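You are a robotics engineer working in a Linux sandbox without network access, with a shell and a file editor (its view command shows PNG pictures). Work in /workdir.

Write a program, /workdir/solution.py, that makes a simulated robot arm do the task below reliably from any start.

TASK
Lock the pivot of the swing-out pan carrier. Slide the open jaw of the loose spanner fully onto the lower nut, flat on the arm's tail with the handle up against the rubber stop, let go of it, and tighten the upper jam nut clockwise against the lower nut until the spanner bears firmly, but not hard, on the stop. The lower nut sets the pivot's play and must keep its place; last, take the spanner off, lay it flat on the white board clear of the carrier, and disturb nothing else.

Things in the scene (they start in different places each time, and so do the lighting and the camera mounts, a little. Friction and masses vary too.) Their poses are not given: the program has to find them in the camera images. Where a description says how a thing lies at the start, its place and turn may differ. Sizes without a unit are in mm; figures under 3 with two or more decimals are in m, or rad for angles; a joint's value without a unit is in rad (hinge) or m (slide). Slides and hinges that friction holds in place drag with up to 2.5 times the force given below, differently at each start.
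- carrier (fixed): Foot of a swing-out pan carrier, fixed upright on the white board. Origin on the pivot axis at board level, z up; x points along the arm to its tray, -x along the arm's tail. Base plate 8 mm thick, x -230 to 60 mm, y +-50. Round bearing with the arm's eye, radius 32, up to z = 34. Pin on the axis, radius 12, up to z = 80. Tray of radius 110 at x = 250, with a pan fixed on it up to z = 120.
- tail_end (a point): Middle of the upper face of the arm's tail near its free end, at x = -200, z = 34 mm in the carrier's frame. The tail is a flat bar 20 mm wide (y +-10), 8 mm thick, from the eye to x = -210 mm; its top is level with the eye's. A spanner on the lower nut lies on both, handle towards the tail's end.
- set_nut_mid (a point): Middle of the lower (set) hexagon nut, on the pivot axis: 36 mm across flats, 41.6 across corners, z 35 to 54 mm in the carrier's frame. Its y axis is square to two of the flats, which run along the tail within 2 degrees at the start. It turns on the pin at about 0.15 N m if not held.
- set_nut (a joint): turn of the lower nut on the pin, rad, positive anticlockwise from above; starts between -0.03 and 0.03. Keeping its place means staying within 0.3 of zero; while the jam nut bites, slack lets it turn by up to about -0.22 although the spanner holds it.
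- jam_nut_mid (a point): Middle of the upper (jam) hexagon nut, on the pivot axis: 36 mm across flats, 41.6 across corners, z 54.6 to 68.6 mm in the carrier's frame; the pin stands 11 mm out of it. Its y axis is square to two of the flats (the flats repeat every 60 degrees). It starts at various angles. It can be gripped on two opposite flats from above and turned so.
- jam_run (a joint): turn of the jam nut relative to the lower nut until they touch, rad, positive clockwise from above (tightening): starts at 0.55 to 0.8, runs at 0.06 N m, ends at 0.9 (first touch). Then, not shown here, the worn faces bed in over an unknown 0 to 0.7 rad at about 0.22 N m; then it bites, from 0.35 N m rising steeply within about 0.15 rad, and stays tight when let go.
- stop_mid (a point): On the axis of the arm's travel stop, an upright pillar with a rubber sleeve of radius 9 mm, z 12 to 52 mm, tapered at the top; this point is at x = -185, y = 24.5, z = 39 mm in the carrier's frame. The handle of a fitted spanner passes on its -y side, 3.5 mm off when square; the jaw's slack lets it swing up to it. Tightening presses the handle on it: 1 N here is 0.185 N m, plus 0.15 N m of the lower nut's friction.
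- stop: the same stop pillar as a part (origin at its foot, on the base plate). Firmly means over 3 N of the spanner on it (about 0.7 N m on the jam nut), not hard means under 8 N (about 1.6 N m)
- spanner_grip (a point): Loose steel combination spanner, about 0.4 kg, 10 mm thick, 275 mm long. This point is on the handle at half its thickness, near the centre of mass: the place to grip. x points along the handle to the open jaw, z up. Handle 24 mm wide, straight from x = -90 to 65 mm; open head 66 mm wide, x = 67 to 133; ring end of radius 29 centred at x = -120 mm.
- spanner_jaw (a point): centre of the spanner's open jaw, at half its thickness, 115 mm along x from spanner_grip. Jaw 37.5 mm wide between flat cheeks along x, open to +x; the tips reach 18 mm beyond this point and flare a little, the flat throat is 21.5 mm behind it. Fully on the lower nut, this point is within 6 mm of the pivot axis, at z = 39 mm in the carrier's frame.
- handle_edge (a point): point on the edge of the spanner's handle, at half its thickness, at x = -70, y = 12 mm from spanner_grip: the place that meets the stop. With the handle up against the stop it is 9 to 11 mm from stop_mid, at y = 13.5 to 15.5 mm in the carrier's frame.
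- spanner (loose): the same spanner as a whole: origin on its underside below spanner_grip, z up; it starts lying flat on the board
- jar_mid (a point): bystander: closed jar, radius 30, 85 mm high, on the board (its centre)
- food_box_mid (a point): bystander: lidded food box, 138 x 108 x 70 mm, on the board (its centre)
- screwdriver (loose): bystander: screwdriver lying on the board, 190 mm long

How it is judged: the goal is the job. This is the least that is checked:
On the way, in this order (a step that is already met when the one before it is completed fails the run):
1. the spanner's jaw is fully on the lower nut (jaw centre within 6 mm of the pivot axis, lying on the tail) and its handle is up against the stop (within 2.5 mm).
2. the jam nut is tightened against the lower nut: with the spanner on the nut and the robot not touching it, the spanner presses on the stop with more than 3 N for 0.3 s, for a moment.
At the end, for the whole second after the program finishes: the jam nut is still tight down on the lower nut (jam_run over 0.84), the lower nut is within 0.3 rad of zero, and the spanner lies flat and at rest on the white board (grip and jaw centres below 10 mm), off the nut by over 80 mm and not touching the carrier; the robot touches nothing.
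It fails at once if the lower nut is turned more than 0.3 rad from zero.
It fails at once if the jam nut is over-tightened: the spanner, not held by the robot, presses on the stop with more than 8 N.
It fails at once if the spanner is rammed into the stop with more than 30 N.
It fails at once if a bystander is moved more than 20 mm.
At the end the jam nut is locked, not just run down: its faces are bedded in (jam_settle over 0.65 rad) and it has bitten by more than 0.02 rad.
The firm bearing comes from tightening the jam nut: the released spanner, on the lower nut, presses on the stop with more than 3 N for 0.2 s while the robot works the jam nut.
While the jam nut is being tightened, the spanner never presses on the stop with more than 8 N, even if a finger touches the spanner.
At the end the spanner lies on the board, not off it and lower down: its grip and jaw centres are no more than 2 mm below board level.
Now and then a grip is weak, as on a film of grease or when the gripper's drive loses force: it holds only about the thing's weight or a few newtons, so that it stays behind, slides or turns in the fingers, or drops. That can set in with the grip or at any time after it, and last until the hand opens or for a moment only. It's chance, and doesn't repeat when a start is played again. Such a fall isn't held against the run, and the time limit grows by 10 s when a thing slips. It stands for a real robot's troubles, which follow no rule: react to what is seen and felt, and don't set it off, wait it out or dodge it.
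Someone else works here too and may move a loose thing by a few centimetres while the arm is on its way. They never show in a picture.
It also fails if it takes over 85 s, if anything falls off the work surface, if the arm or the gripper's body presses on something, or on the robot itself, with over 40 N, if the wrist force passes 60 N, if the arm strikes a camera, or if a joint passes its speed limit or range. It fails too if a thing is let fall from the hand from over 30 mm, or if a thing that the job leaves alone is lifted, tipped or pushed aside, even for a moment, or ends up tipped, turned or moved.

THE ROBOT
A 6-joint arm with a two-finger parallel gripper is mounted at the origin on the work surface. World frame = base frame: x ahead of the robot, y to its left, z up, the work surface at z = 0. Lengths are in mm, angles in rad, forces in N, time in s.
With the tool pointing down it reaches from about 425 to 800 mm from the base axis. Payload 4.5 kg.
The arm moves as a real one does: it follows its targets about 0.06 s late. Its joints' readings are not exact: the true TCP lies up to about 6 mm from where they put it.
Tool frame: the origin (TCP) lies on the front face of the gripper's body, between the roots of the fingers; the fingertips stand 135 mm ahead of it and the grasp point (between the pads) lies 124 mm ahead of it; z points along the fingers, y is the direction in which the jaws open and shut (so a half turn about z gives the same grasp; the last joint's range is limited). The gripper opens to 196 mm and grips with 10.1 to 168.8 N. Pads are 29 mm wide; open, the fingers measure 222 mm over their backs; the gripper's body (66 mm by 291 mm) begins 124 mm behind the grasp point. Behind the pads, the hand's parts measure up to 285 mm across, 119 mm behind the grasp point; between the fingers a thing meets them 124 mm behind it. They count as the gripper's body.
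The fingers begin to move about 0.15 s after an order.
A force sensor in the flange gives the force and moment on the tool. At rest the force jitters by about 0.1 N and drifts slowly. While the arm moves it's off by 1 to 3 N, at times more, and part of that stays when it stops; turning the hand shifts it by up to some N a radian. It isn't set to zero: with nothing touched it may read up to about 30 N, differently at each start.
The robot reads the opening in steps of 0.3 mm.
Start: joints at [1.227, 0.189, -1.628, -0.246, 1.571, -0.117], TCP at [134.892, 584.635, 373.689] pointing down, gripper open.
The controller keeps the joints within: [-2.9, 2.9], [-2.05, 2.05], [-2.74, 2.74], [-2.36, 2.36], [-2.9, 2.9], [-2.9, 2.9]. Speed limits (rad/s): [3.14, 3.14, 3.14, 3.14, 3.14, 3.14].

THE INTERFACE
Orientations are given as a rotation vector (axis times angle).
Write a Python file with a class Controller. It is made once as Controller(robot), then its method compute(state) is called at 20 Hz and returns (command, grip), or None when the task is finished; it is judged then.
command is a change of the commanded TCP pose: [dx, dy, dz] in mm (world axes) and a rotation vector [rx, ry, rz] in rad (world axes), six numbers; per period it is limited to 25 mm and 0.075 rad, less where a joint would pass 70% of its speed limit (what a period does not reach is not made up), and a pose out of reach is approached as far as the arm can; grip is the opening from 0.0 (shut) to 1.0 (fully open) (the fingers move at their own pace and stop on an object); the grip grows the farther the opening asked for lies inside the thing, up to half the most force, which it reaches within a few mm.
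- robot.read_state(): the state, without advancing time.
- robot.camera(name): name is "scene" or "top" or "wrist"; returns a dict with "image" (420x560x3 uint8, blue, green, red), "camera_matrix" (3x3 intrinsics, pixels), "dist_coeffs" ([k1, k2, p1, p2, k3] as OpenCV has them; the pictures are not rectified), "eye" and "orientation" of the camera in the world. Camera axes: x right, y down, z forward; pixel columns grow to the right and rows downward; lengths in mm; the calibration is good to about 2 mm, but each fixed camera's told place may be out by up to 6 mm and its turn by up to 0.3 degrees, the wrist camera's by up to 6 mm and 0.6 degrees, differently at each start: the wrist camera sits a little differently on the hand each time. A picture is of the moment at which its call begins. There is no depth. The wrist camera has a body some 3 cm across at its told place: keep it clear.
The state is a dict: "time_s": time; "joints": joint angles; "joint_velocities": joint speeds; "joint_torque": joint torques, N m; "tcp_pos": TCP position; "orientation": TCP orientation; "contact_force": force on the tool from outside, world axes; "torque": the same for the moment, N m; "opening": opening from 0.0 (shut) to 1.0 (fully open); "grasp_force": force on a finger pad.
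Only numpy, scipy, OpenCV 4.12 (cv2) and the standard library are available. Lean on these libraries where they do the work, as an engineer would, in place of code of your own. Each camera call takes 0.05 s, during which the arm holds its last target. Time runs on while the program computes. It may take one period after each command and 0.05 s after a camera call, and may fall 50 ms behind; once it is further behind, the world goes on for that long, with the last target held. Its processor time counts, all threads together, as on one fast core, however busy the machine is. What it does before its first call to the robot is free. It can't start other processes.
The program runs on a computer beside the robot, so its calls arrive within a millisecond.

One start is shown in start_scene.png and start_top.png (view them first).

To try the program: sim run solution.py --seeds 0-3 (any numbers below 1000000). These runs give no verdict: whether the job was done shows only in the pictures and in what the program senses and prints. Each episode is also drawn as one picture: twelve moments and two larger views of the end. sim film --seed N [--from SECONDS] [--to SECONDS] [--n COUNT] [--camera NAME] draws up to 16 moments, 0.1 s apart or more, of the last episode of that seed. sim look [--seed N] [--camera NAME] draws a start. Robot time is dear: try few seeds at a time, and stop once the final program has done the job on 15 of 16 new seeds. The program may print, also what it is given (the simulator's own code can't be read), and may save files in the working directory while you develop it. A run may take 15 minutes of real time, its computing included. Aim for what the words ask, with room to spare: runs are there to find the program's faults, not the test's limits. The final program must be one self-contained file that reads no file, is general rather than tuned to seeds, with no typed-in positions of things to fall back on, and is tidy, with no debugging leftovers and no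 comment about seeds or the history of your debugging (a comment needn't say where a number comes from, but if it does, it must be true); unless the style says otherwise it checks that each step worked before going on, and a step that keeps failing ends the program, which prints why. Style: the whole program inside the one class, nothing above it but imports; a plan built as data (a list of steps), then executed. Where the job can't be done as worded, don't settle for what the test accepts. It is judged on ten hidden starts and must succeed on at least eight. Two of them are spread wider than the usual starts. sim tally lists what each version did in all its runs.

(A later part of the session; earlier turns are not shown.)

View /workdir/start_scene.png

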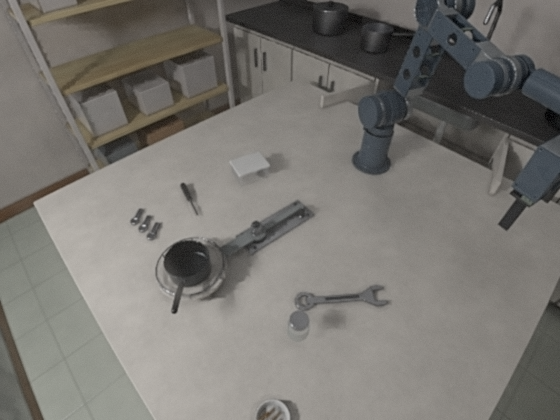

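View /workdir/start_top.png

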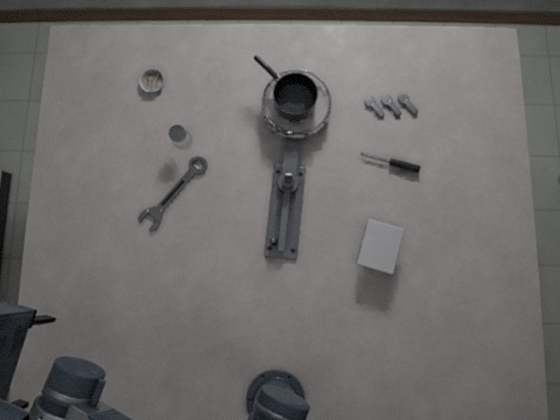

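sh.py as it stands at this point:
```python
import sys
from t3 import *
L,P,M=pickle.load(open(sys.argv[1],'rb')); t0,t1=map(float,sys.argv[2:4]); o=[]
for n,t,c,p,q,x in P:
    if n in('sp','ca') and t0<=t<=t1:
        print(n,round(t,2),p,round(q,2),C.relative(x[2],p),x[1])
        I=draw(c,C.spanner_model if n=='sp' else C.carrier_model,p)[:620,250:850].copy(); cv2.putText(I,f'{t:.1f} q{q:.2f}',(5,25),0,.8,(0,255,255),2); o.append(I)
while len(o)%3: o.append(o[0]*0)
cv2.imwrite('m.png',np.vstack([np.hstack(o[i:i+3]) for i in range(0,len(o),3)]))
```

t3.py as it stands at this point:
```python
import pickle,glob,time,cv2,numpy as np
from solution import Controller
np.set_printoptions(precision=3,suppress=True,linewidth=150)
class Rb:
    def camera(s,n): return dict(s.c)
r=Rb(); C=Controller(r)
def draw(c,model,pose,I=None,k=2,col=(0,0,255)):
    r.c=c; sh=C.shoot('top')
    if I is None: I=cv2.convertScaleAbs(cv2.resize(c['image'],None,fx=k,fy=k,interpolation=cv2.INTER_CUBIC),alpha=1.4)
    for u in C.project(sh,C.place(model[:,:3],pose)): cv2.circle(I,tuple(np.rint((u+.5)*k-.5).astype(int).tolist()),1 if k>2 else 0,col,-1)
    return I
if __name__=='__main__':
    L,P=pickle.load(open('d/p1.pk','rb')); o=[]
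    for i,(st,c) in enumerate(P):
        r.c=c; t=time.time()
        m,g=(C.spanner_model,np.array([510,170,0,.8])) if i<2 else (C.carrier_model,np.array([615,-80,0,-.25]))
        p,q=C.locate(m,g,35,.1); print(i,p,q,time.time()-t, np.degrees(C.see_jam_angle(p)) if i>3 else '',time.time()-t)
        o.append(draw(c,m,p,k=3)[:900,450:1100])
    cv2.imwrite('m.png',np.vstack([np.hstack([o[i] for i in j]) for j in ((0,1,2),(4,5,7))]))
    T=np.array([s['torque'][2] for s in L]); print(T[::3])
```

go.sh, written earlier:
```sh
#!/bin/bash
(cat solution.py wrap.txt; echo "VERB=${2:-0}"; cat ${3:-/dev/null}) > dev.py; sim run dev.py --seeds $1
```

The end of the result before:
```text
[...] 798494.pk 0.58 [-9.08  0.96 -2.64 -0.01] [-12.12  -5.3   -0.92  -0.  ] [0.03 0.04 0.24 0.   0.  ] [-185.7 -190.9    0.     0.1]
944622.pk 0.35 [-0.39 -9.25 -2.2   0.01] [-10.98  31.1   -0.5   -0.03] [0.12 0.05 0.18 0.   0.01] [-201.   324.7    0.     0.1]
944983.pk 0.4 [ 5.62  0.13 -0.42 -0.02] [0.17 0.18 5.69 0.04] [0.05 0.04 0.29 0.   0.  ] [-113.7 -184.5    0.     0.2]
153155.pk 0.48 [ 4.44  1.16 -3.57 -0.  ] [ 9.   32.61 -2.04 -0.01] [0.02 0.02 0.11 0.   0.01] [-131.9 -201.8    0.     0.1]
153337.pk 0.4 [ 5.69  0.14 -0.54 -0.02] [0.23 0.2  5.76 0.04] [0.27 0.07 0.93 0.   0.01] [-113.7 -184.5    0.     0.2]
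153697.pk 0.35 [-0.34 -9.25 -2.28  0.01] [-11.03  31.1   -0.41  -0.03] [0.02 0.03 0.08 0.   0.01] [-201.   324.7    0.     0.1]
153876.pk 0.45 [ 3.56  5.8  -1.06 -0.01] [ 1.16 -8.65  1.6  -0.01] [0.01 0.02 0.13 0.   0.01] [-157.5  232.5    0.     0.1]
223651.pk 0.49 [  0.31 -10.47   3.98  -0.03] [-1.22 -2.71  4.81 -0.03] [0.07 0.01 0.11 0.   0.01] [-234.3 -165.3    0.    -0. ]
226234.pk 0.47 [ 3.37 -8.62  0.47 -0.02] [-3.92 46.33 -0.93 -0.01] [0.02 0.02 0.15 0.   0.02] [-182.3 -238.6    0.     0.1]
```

```bash
cd /workdir; mk(){ (cat inj.txt; echo "CASES=[lambda s,d: $2]; DUR=$3; GAP=$4") > i_$1.txt; }
mk e "d.startswith('tighten') and s.holding and s.hand()[2]>42" 0.15 23.6
mk f "d.startswith('learn') and s.state['grasp_force']>10" 0.6 35.6
./go.sh 24-25 0 i_a.txt; ./go.sh 26 0 i_e.txt; ./go.sh 27 0 i_f.txt
```

```text
seed 24: ran (54.06 s, 2.06 s of it while the program computed)
  peaks (forces smoothed over 0.04 s; joint_speed as a share of its limit): {'wrist_N': 18.7, 'joint_speed': 0.47}; upsets: ['spanner was moved 35 mm at 2.1 s']
  printed:
      0.1 s  survey the board: done
      4.3 s  measure the carrier: done
    d/run_1799221452849.pk
     13.6 s  pick up the spanner: done
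    INJECT 16.32 [479.3 -55.4  86.3   0. ]
     16.6 s  bring it to the tail: the spanner left the fingers
     23.1 s  pick up the spanner: done
     25.7 s  bring it to the tail: done
     28.6 s  slide it on the nut: done
     30.5 s  swing it to the stop: done
     31.3 s  jaw 0.4 mm off the axis, handle 0.1 mm off the stop
     31.3 s  let go of it: done
     34.0 s  learn the sensor's zero: done
     37.1 s  grip the jam nut: done
     41.3 s  turned 0.95 rad, held 1.24 N m
     41.7 s  tighten the jam nut: done
     48.0 s  take the spanner off: done
     52.6 s  lay it on the board: done
seed 25: ran (52.2 s, 1.6 s of it while the program computed)
  peaks (forces smoothed over 0.04 s; joint_speed as a share of its limit): {'wrist_N': 20.64, 'joint_speed': 0.62}
  printed:
      0.1 s  survey the board: done
      4.1 s  measure the carrier: done
    d/run_1799221452124.pk
     12.5 s  pick up the spanner: done
    INJECT 14.48 [490.8  -2.8  86.4  -0.1]
     14.7 s  bring it to the tail: the spanner left the fingers
     21.4 s  pick up the spanner: done
     23.8 s  bring it to the tail: done
     26.6 s  slide it on the nut: done
     28.6 s  swing it to the stop: done
     29.4 s  jaw 0.6 mm off the axis, handle -0.7 mm off the stop
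     29.4 s  let go of it: done
     32.2 s  learn the sensor's zero: done
     35.2 s  grip the jam nut: done
     39.1 s  turned 0.81 rad, held 1.27 N m
     39.6 s  tighten the jam nut: done
     45.9 s  take the spanner off: done
     50.8 s  lay it on the board: done
seed 24 drawn, picture: /workdir/pics/film_34_24.png
seed 25 drawn, picture: /workdir/pics/film_34_25.png
2 run
seed 26: ran (50.73 s, 2.08 s of it while the program computed)
  peaks (forces smoothed over 0.04 s; joint_speed as a share of its limit): {'wrist_N': 17.01, 'joint_speed': 0.47}
  printed:
      0.1 s  survey the board: done
      4.6 s  measure the carrier: done
    d/run_1799221530456.pk
     12.9 s  pick up the spanner: done
     16.5 s  bring it to the tail: done
     19.5 s  slide it on the nut: done
     21.3 s  swing it to the stop: done
     22.1 s  jaw 1.2 mm off the axis, handle 0.2 mm off the stop
     22.1 s  let go of it: done
     25.1 s  learn the sensor's zero: done
     28.2 s  grip the jam nut: done
     31.4 s  turned 0.58 rad, held 1.25 N m
     31.8 s  tighten the jam nut: done
    INJECT 37.6 [545.1   5.6  42.5   0.1]
     37.9 s  take the spanner off: the grip went weak
     44.7 s  take the spanner off: done
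     49.3 s  lay it on the board: done
seed 26 drawn, picture: /workdir/pics/film_35_26.png
1 run
seed 27: ran (47.44 s, 1.54 s of it while the program computed)
  peaks (forces smoothed over 0.04 s; joint_speed as a share of its limit): {'wrist_N': 18.58, 'joint_speed': 0.47}; upsets: ['spanner was moved 32 mm at 3.8 s']
  printed:
      0.1 s  survey the board: done
      4.6 s  measure the carrier: done
    d/run_1799221638333.pk
     12.5 s  pick up the spanner: done
     15.8 s  bring it to the tail: done
     18.7 s  slide it on the nut: done
     20.9 s  swing it to the stop: done
     21.7 s  jaw 0.8 mm off the axis, handle -0.5 mm off the stop
     21.7 s  let go of it: done
     25.0 s  learn the sensor's zero: done
    INJECT 27.62 [665.2 -61.8  57.1   0.5]
     28.0 s  the grip is weak; gripping again
     29.9 s  grip the jam nut: done
     34.7 s  turned 1.18 rad, held 1.26 N m
     35.2 s  tighten the jam nut: done
     41.4 s  take the spanner off: done
     46.0 s  lay it on the board: done
seed 27 drawn, picture: /workdir/pics/film_36_27.png
1 run
```

```bash
cd /workdir; ./go.sh 17-18 0 i_a.txt
```

```text
seed 17: ran (61.65 s, 2.05 s of it while the program computed)
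  peaks (forces smoothed over 0.04 s; joint_speed as a share of its limit): {'wrist_N': 21.58, 'joint_speed': 0.49}
  printed:
      0.1 s  survey the board: done
      4.4 s  measure the carrier: done
    d/run_1799221740845.pk
     12.4 s  pick up the spanner: done
    INJECT 13.82 [528.6  12.5  92.4  -0.1]
     14.1 s  bring it to the tail: the spanner left the fingers
     30.1 s  pick up the spanner: done
     33.3 s  bring it to the tail: done
     36.1 s  slide it on the nut: done
     38.2 s  swing it to the stop: done
     39.0 s  jaw 0.7 mm off the axis, handle -0.4 mm off the stop
     39.0 s  let go of it: done
     41.7 s  learn the sensor's zero: done
     44.7 s  grip the jam nut: done
     48.8 s  turned 0.93 rad, held 1.23 N m
     49.3 s  tighten the jam nut: done
     55.6 s  take the spanner off: done
     60.2 s  lay it on the board: done
seed 18: ran (80.32 s, 2.22 s of it while the program computed)
  peaks (forces smoothed over 0.04 s; joint_speed as a share of its limit): {'wrist_N': 19.77, 'joint_speed': 0.55}; upsets: ['spanner was moved 35 mm at 5.6 s']
  printed:
      0.1 s  survey the board: done
      4.1 s  measure the carrier: done
    d/run_1799221740725.pk
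     26.8 s  pick up the spanner: done
    INJECT 28.19 [559.  121.4  92.1  -0.2]
     28.4 s  bring it to the tail: the spanner left the fingers
     47.3 s  pick up the spanner: done
     50.6 s  bring it to the tail: done
     53.5 s  slide it on the nut: done
     55.3 s  swing it to the stop: done
     56.1 s  jaw 1.1 mm off the axis, handle 0.0 mm off the stop
     56.1 s  let go of it: done
     59.4 s  learn the sensor's zero: done
     62.5 s  grip the jam nut: done
     67.4 s  turned 1.21 rad, held 1.24 N m
     67.8 s  tighten the jam nut: done
     74.2 s  take the spanner off: done
     78.9 s  lay it on the board: done
seed 17 drawn, picture: /workdir/pics/film_38_17.png
seed 18 drawn, picture: /workdir/pics/film_38_18.png
2 run
```

```bash
cd /workdir; md5sum solution.py; sim run solution.py --seeds 1000-1007 > f1.txt; grep -v ": done" f1.txt; grep -c "lay it on the board: done" f1.txt
```

```text
13c2a0f11cde19dc803387b64439b5b9  solution.py
seed 1000: ran (45.24 s, 1.69 s of it while the program computed)
  peaks (forces smoothed over 0.04 s; joint_speed as a share of its limit): {'wrist_N': 12.87, 'joint_speed': 0.5}; upsets: ['spanner was moved 30 mm at 5.3 s']
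  printed:
     22.7 s  jaw 0.4 mm off the axis, handle -0.6 mm off the stop
     32.6 s  turned 0.89 rad, held 1.28 N m
seed 1001: ran (46.97 s, 1.67 s of it while the program computed)
  peaks (forces smoothed over 0.04 s; joint_speed as a share of its limit): {'wrist_N': 11.12, 'joint_speed': 0.44}; upsets: ['spanner was moved 31 mm at 2.5 s']
  printed:
     23.8 s  jaw 0.3 mm off the axis, handle -0.8 mm off the stop
     34.2 s  turned 1.16 rad, held 1.25 N m
seed 1002: ran (46.73 s, 10.68 s of it while the program computed)
  peaks (forces smoothed over 0.04 s; joint_speed as a share of its limit): {'wrist_N': 11.4, 'joint_speed': 0.47}
  printed:
     13.9 s  bring it to the tail: the spanner left the fingers
     18.1 s  pick up the spanner: the spanner is not in sight (match 0.50)
     19.7 s  the spanner is not in sight (match 0.44); asking the top camera
     26.5 s  pick up the spanner: the spanner is not in sight (match 0.41)
     28.5 s  the spanner is not in sight (match 0.39); asking the top camera
     35.4 s  pick up the spanner: the spanner is not in sight (match 0.42)
     37.4 s  the spanner is not in sight (match 0.39); asking the top camera
     44.0 s  pick up the spanner: the spanner is not in sight (match 0.40)
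     45.4 s  giving up, 'pick up the spanner' keeps failing: the spanner is not in sight (match 0.40)
seed 1003: ran (58.5 s, 2.45 s of it while the program computed)
  peaks (forces smoothed over 0.04 s; joint_speed as a share of its limit): {'wrist_N': 28.5, 'joint_speed': 0.61}; upsets: ['spanner was moved 34 mm at 2.6 s']
  printed:
     16.6 s  pick up the spanner: the grip went weak
     27.3 s  slide it on the nut: the jaw caught on the nut 30 mm short
     37.2 s  pick up the spanner: the spanner is not in sight (match 0.44)
     45.3 s  pick up the spanner: the spanner is not in sight (match 0.43)
     53.9 s  pick up the spanner: the spanner is not in sight (match 0.46)
     57.2 s  giving up, 'pick up the spanner' keeps failing: the spanner is not in sight (match 0.46)
seed 1004: ran (47.68 s, 1.98 s of it while the program computed)
  peaks (forces smoothed over 0.04 s; joint_speed as a share of its limit): {'wrist_N': 17.09, 'joint_speed': 0.47}; upsets: ['spanner was moved 32 mm at 5.9 s']
  printed:
     23.7 s  jaw 0.6 mm off the axis, handle -0.5 mm off the stop
     34.9 s  turned 1.23 rad, held 1.26 N m
seed 1005: ran (44.08 s, 1.43 s of it while the program computed)
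  peaks (forces smoothed over 0.04 s; joint_speed as a share of its limit): {'wrist_N': 17.19, 'joint_speed': 0.47}
  printed:
     22.2 s  jaw 0.5 mm off the axis, handle 0.0 mm off the stop
     31.5 s  turned 0.60 rad, held 1.26 N m
seed 1006: ran (52.38 s, 3.57 s of it while the program computed)
  peaks (forces smoothed over 0.04 s; joint_speed as a share of its limit): {'wrist_N': 25.55, 'joint_speed': 0.49}; upsets: ['spanner was moved 27 mm at 5.6 s']
  printed:
      6.5 s  the spanner is not in sight (match 0.47); asking the top camera
     30.0 s  jaw 0.8 mm off the axis, handle -0.3 mm off the stop
     39.7 s  turned 0.85 rad, held 1.22 N m
seed 1007: ran (44.88 s, 1.82 s of it while the program computed)
  peaks (forces smoothed over 0.04 s; joint_speed as a share of its limit): {'wrist_N': 22.07, 'joint_speed': 0.51}; upsets: ['spanner was moved 19 mm at 5.4 s']
  printed:
     21.9 s  jaw 0.8 mm off the axis, handle -0.1 mm off the stop
     31.8 s  turned 0.93 rad, held 1.30 N m
seed 1000 drawn, picture: /workdir/pics/film_46_1000.png
seed 1001 drawn, picture: /workdir/pics/film_46_1001.png
seed 1002 drawn, picture: /workdir/pics/film_46_1002.png
seed 1003 drawn, picture: /workdir/pics/film_46_1003.png
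seed 1004 drawn, picture: /workdir/pics/film_46_1004.png
seed 1005 drawn, picture: /workdir/pics/film_46_1005.png
seed 1006 drawn, picture: /workdir/pics/film_46_1006.png
seed 1007 drawn, picture: /workdir/pics/film_46_1007.png
8 run
6
```

```bash
cd /workdir; grep -A22 -E "^seed 100[23]:" f1.txt | cut -c1-150; sim film --seed 1002 --from 12.6 --to 18.2 --n 12 --camera wrist; sim film --seed 1003 --from 15 --to 38 --n 16 --camera wrist; sim film --seed 1006 --from 5 --to 7 --n 6 --camera wrist
```

View /workdir/pics/film_46_1002.png

View /workdir/pics/film_46_1003.png

```text
seed 1002: ran (46.73 s, 10.68 s of it while the program computed)
  peaks (forces smoothed over 0.04 s; joint_speed as a share of its limit): {'wrist_N': 11.4, 'joint_speed': 0.47}
  printed:
      0.1 s  survey the board: done
      4.9 s  measure the carrier: done
     13.2 s  pick up the spanner: done
     13.9 s  bring it to the tail: the spanner left the fingers
     18.1 s  pick up the spanner: the spanner is not in sight (match 0.50)
     19.7 s  the spanner is not in sight (match 0.44); asking the top camera
     26.5 s  pick up the spanner: the spanner is not in sight (match 0.41)
     28.5 s  the spanner is not in sight (match 0.39); asking the top camera
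     35.4 s  pick up the spanner: the spanner is not in sight (match 0.42)
     37.4 s  the spanner is not in sight (match 0.39); asking the top camera
     44.0 s  pick up the spanner: the spanner is not in sight (match 0.40)
     45.4 s  giving up, 'pick up the spanner' keeps failing: the spanner is not in sight (match 0.40)
seed 1003: ran (58.5 s, 2.45 s of it while the program computed)
  peaks (forces smoothed over 0.04 s; joint_speed as a share of its limit): {'wrist_N': 28.5, 'joint_speed': 0.61}; upsets: ['spanner was moved 34 mm 
  printed:
      0.1 s  survey the board: done
      4.7 s  measure the carrier: done
     16.6 s  pick up the spanner: the grip went weak
     22.7 s  pick up the spanner: done
     26.6 s  bring it to the tail: done
     27.3 s  slide it on the nut: the jaw caught on the nut 30 mm short
     37.2 s  pick up the spanner: the spanner is not in sight (match 0.44)
     45.3 s  pick up the spanner: the spanner is not in sight (match 0.43)
     53.9 s  pick up the spanner: the spanner is not in sight (match 0.46)
     57.2 s  giving up, 'pick up the spanner' keeps failing: the spanner is not in sight (match 0.46)
seed 1004: ran (47.68 s, 1.98 s of it while the program computed)
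  peaks (forces smoothed over 0.04 s; joint_speed as a share of its limit): {'wrist_N': 17.09, 'joint_speed': 0.47}; upsets: ['spanner was moved 32 mm
  printed:
      0.1 s  survey the board: done
      4.7 s  measure the carrier: done
     13.7 s  pick up the spanner: done
     18.1 s  bring it to the tail: done
     21.1 s  slide it on the nut: done
     22.9 s  swing it to the stop: done
     23.7 s  jaw 0.6 mm off the axis, handle -0.5 mm off the stop
picture: /workdir/pics/part_0_1002.png
picture: /workdir/pics/part_1_1003.png
picture: /workdir/pics/part_2_1006.png
```

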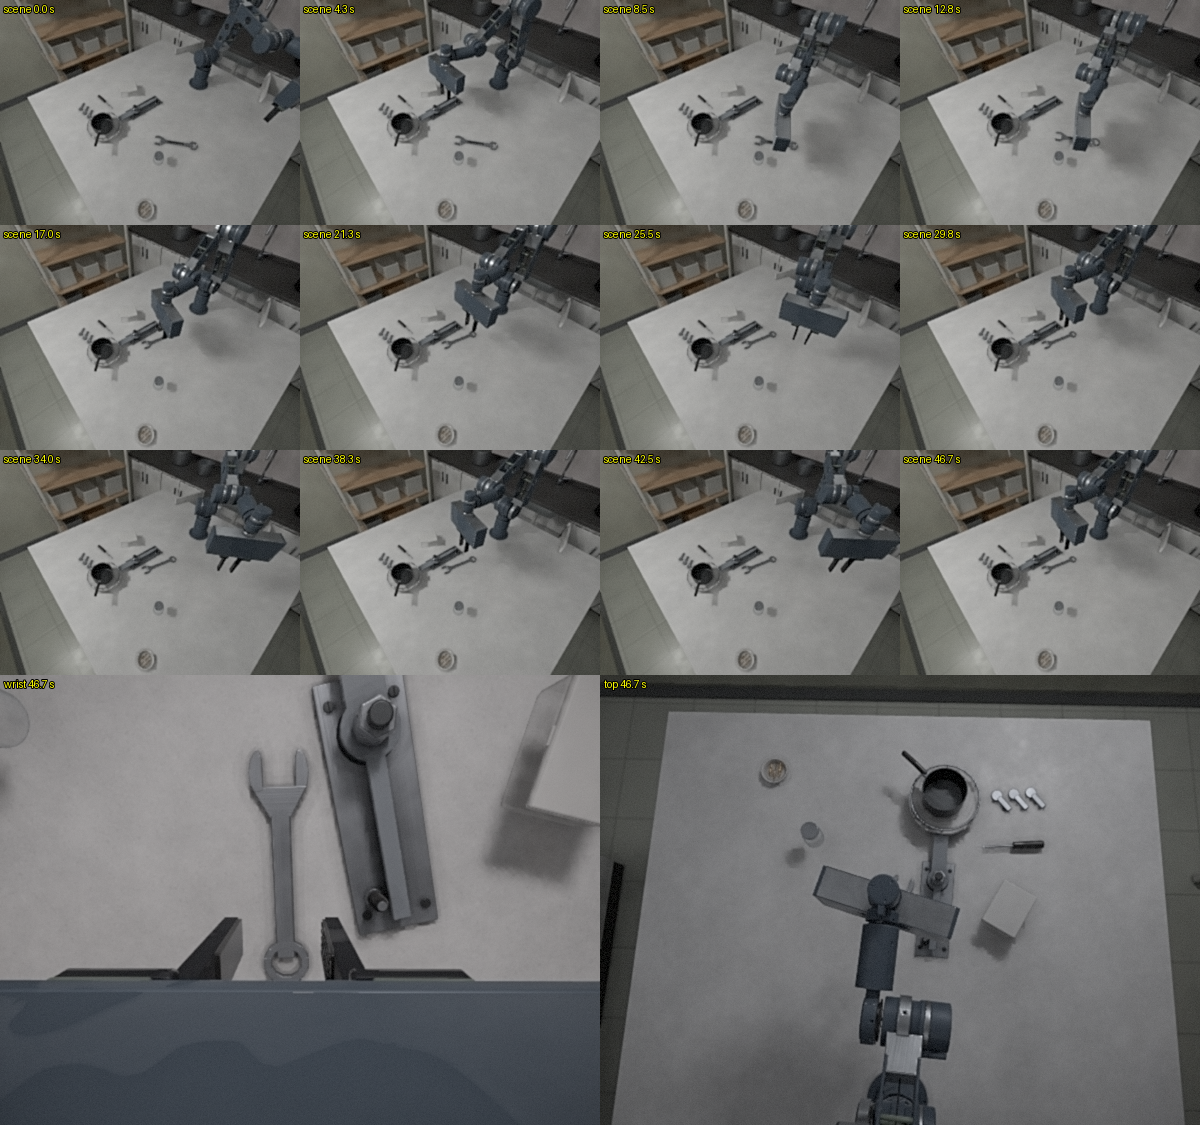

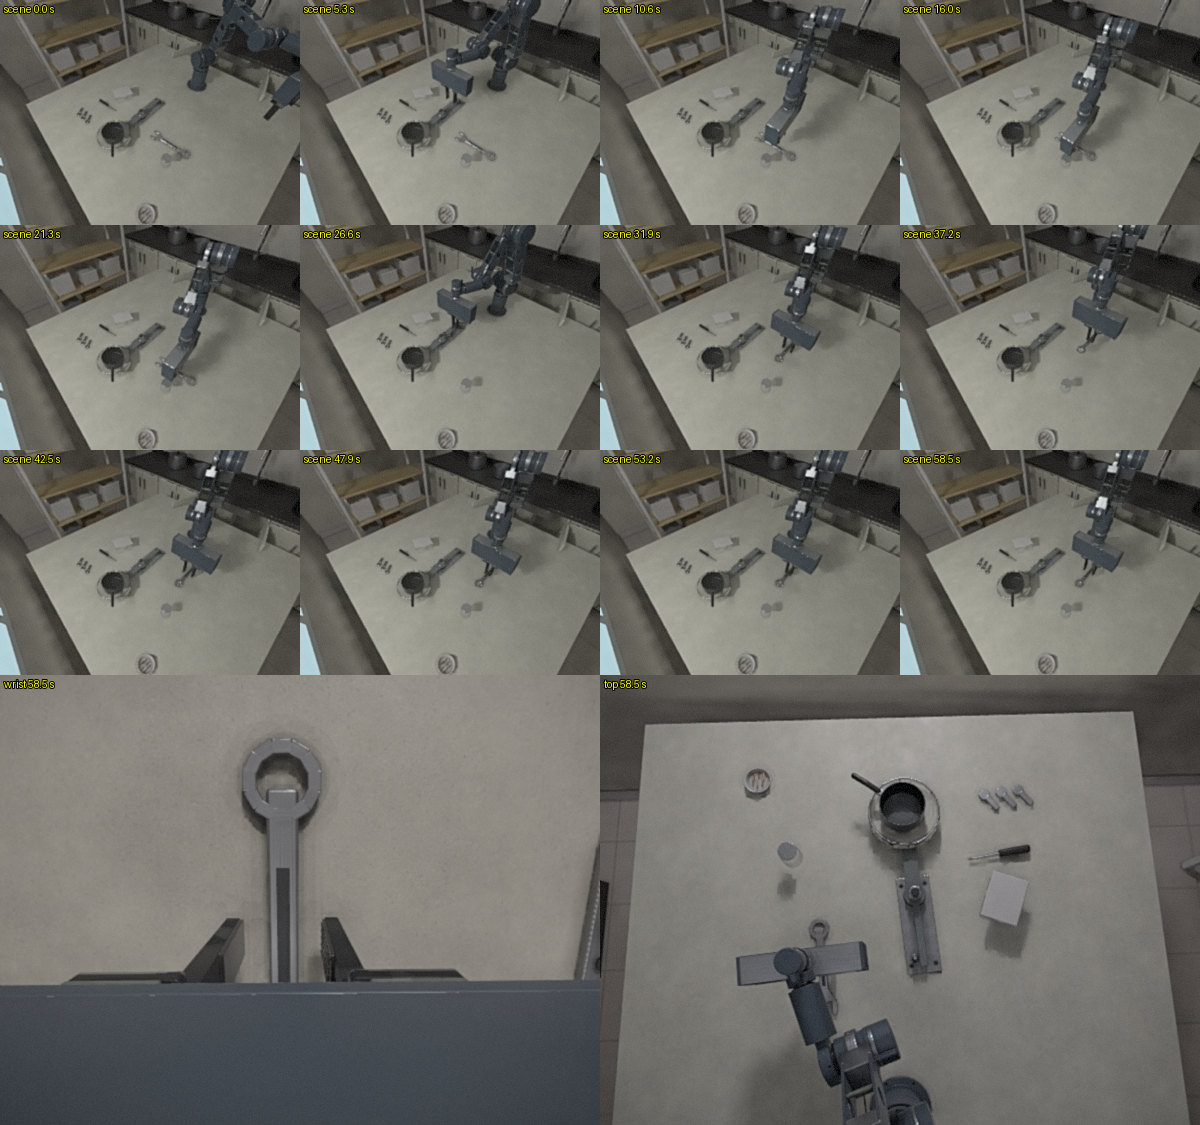

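```bash
cd /workdir; cat > stop.txt <<'E'

Logged = Controller
class Controller(Logged):
    def compute(s, st):
        out=super().compute(st)
        if st['time_s']>8.5:
            pickle.dump((s.L,s.P,s.M),open(s.fn,'wb')); return None
        return out
E
./go.sh 1003 1 stop.txt; ./go.sh 1006 1 stop.txt; for f in $(ls d/run* | tail -2); do python3 sh.py $f 0 9 >/dev/null; python3 - $f <<'E'
import sys
from t3 import *
L,P,M=pickle.load(open(sys.argv[1],'rb'))
p=[p for p in P if p[0]=='sp'][0]; I=draw(p[2],C.spanner_model,p[3]); draw(p[2],C.spanner_model,p[5][0],I,col=(255,0,0)); cv2.imwrite(sys.argv[1]+'.png',I[:640])
E
done; python3 -c "
import cv2,glob,numpy as np
cv2.imwrite('m.png',np.vstack([cv2.imread(f) for f in sorted(glob.glob('d/*.pk.png'))]))"; rm d/*.pk.png
```

View /workdir/m.png

```text
seed 1003: ran (9.82 s, 2.38 s of it while the program computed)
  peaks (forces smoothed over 0.04 s; joint_speed as a share of its limit): {'wrist_N': 3.58, 'joint_speed': 0.61}; upsets: ['spanner was moved 34 mm at 2.8 s']
  printed:
      0.1 s  survey the board: done
           ca [592.66 -54.47   0.34   0.12] 0.76 rel [  95.795    2.807 -100.564   -0.003]
           ca [592.69 -54.45  -0.19   0.12] 0.73 rel [105.068  -0.366 -60.372   0.   ]
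           hex 14.2
      4.9 s  measure the carrier: done
    d/run_1799222096918.pk
           sp [585.22 273.84  -7.05  -1.37] 0.41 rel [ -10.973  -23.332 -167.653   -0.046]
           sp [577.54 284.73   3.7   -4.5 ] 0.6 rel [ -23.418  -28.09  -156.902    3.106]
           sp [585.13 269.27   4.16  -1.25] 0.43 rel [  -6.565  -24.547 -156.446    0.067]
seed 1003 drawn, picture: /workdir/pics/film_47_1003.png
1 run
seed 1006: ran (9.84 s, 1.94 s of it while the program computed)
  peaks (forces smoothed over 0.04 s; joint_speed as a share of its limit): {'wrist_N': 8.66, 'joint_speed': 0.29}; upsets: ['spanner was moved 27 mm at 5.4 s']
  printed:
      0.1 s  survey the board: done
           ca [665.65  53.17  -4.08  -0.14] 0.74 rel [ 107.606    5.78  -104.931    0.016]
           ca [665.79  53.26  -5.37  -0.15] 0.74 rel [105.217   0.333 -65.443  -0.   ]
           hex 16.3
      4.2 s  measure the carrier: done
           sp [ 433.25 -203.14   -3.11   -1.57] 0.46 rel [  34.644   27.54  -163.651    0.105]
           sp [ 431.22 -199.93    4.69   -1.55] 0.38 rel [  31.654   25.209 -155.851    0.116]
           sp [ 427.93 -202.1    24.64   -1.6 ] 0.5 rel [  34.136   22.149 -135.9      0.068]
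      6.3 s  the spanner is not in sight (match 0.50); asking the top camera
    d/run_1799222110419.pk
seed 1006 drawn, picture: /workdir/pics/film_48_1006.png
1 run
```

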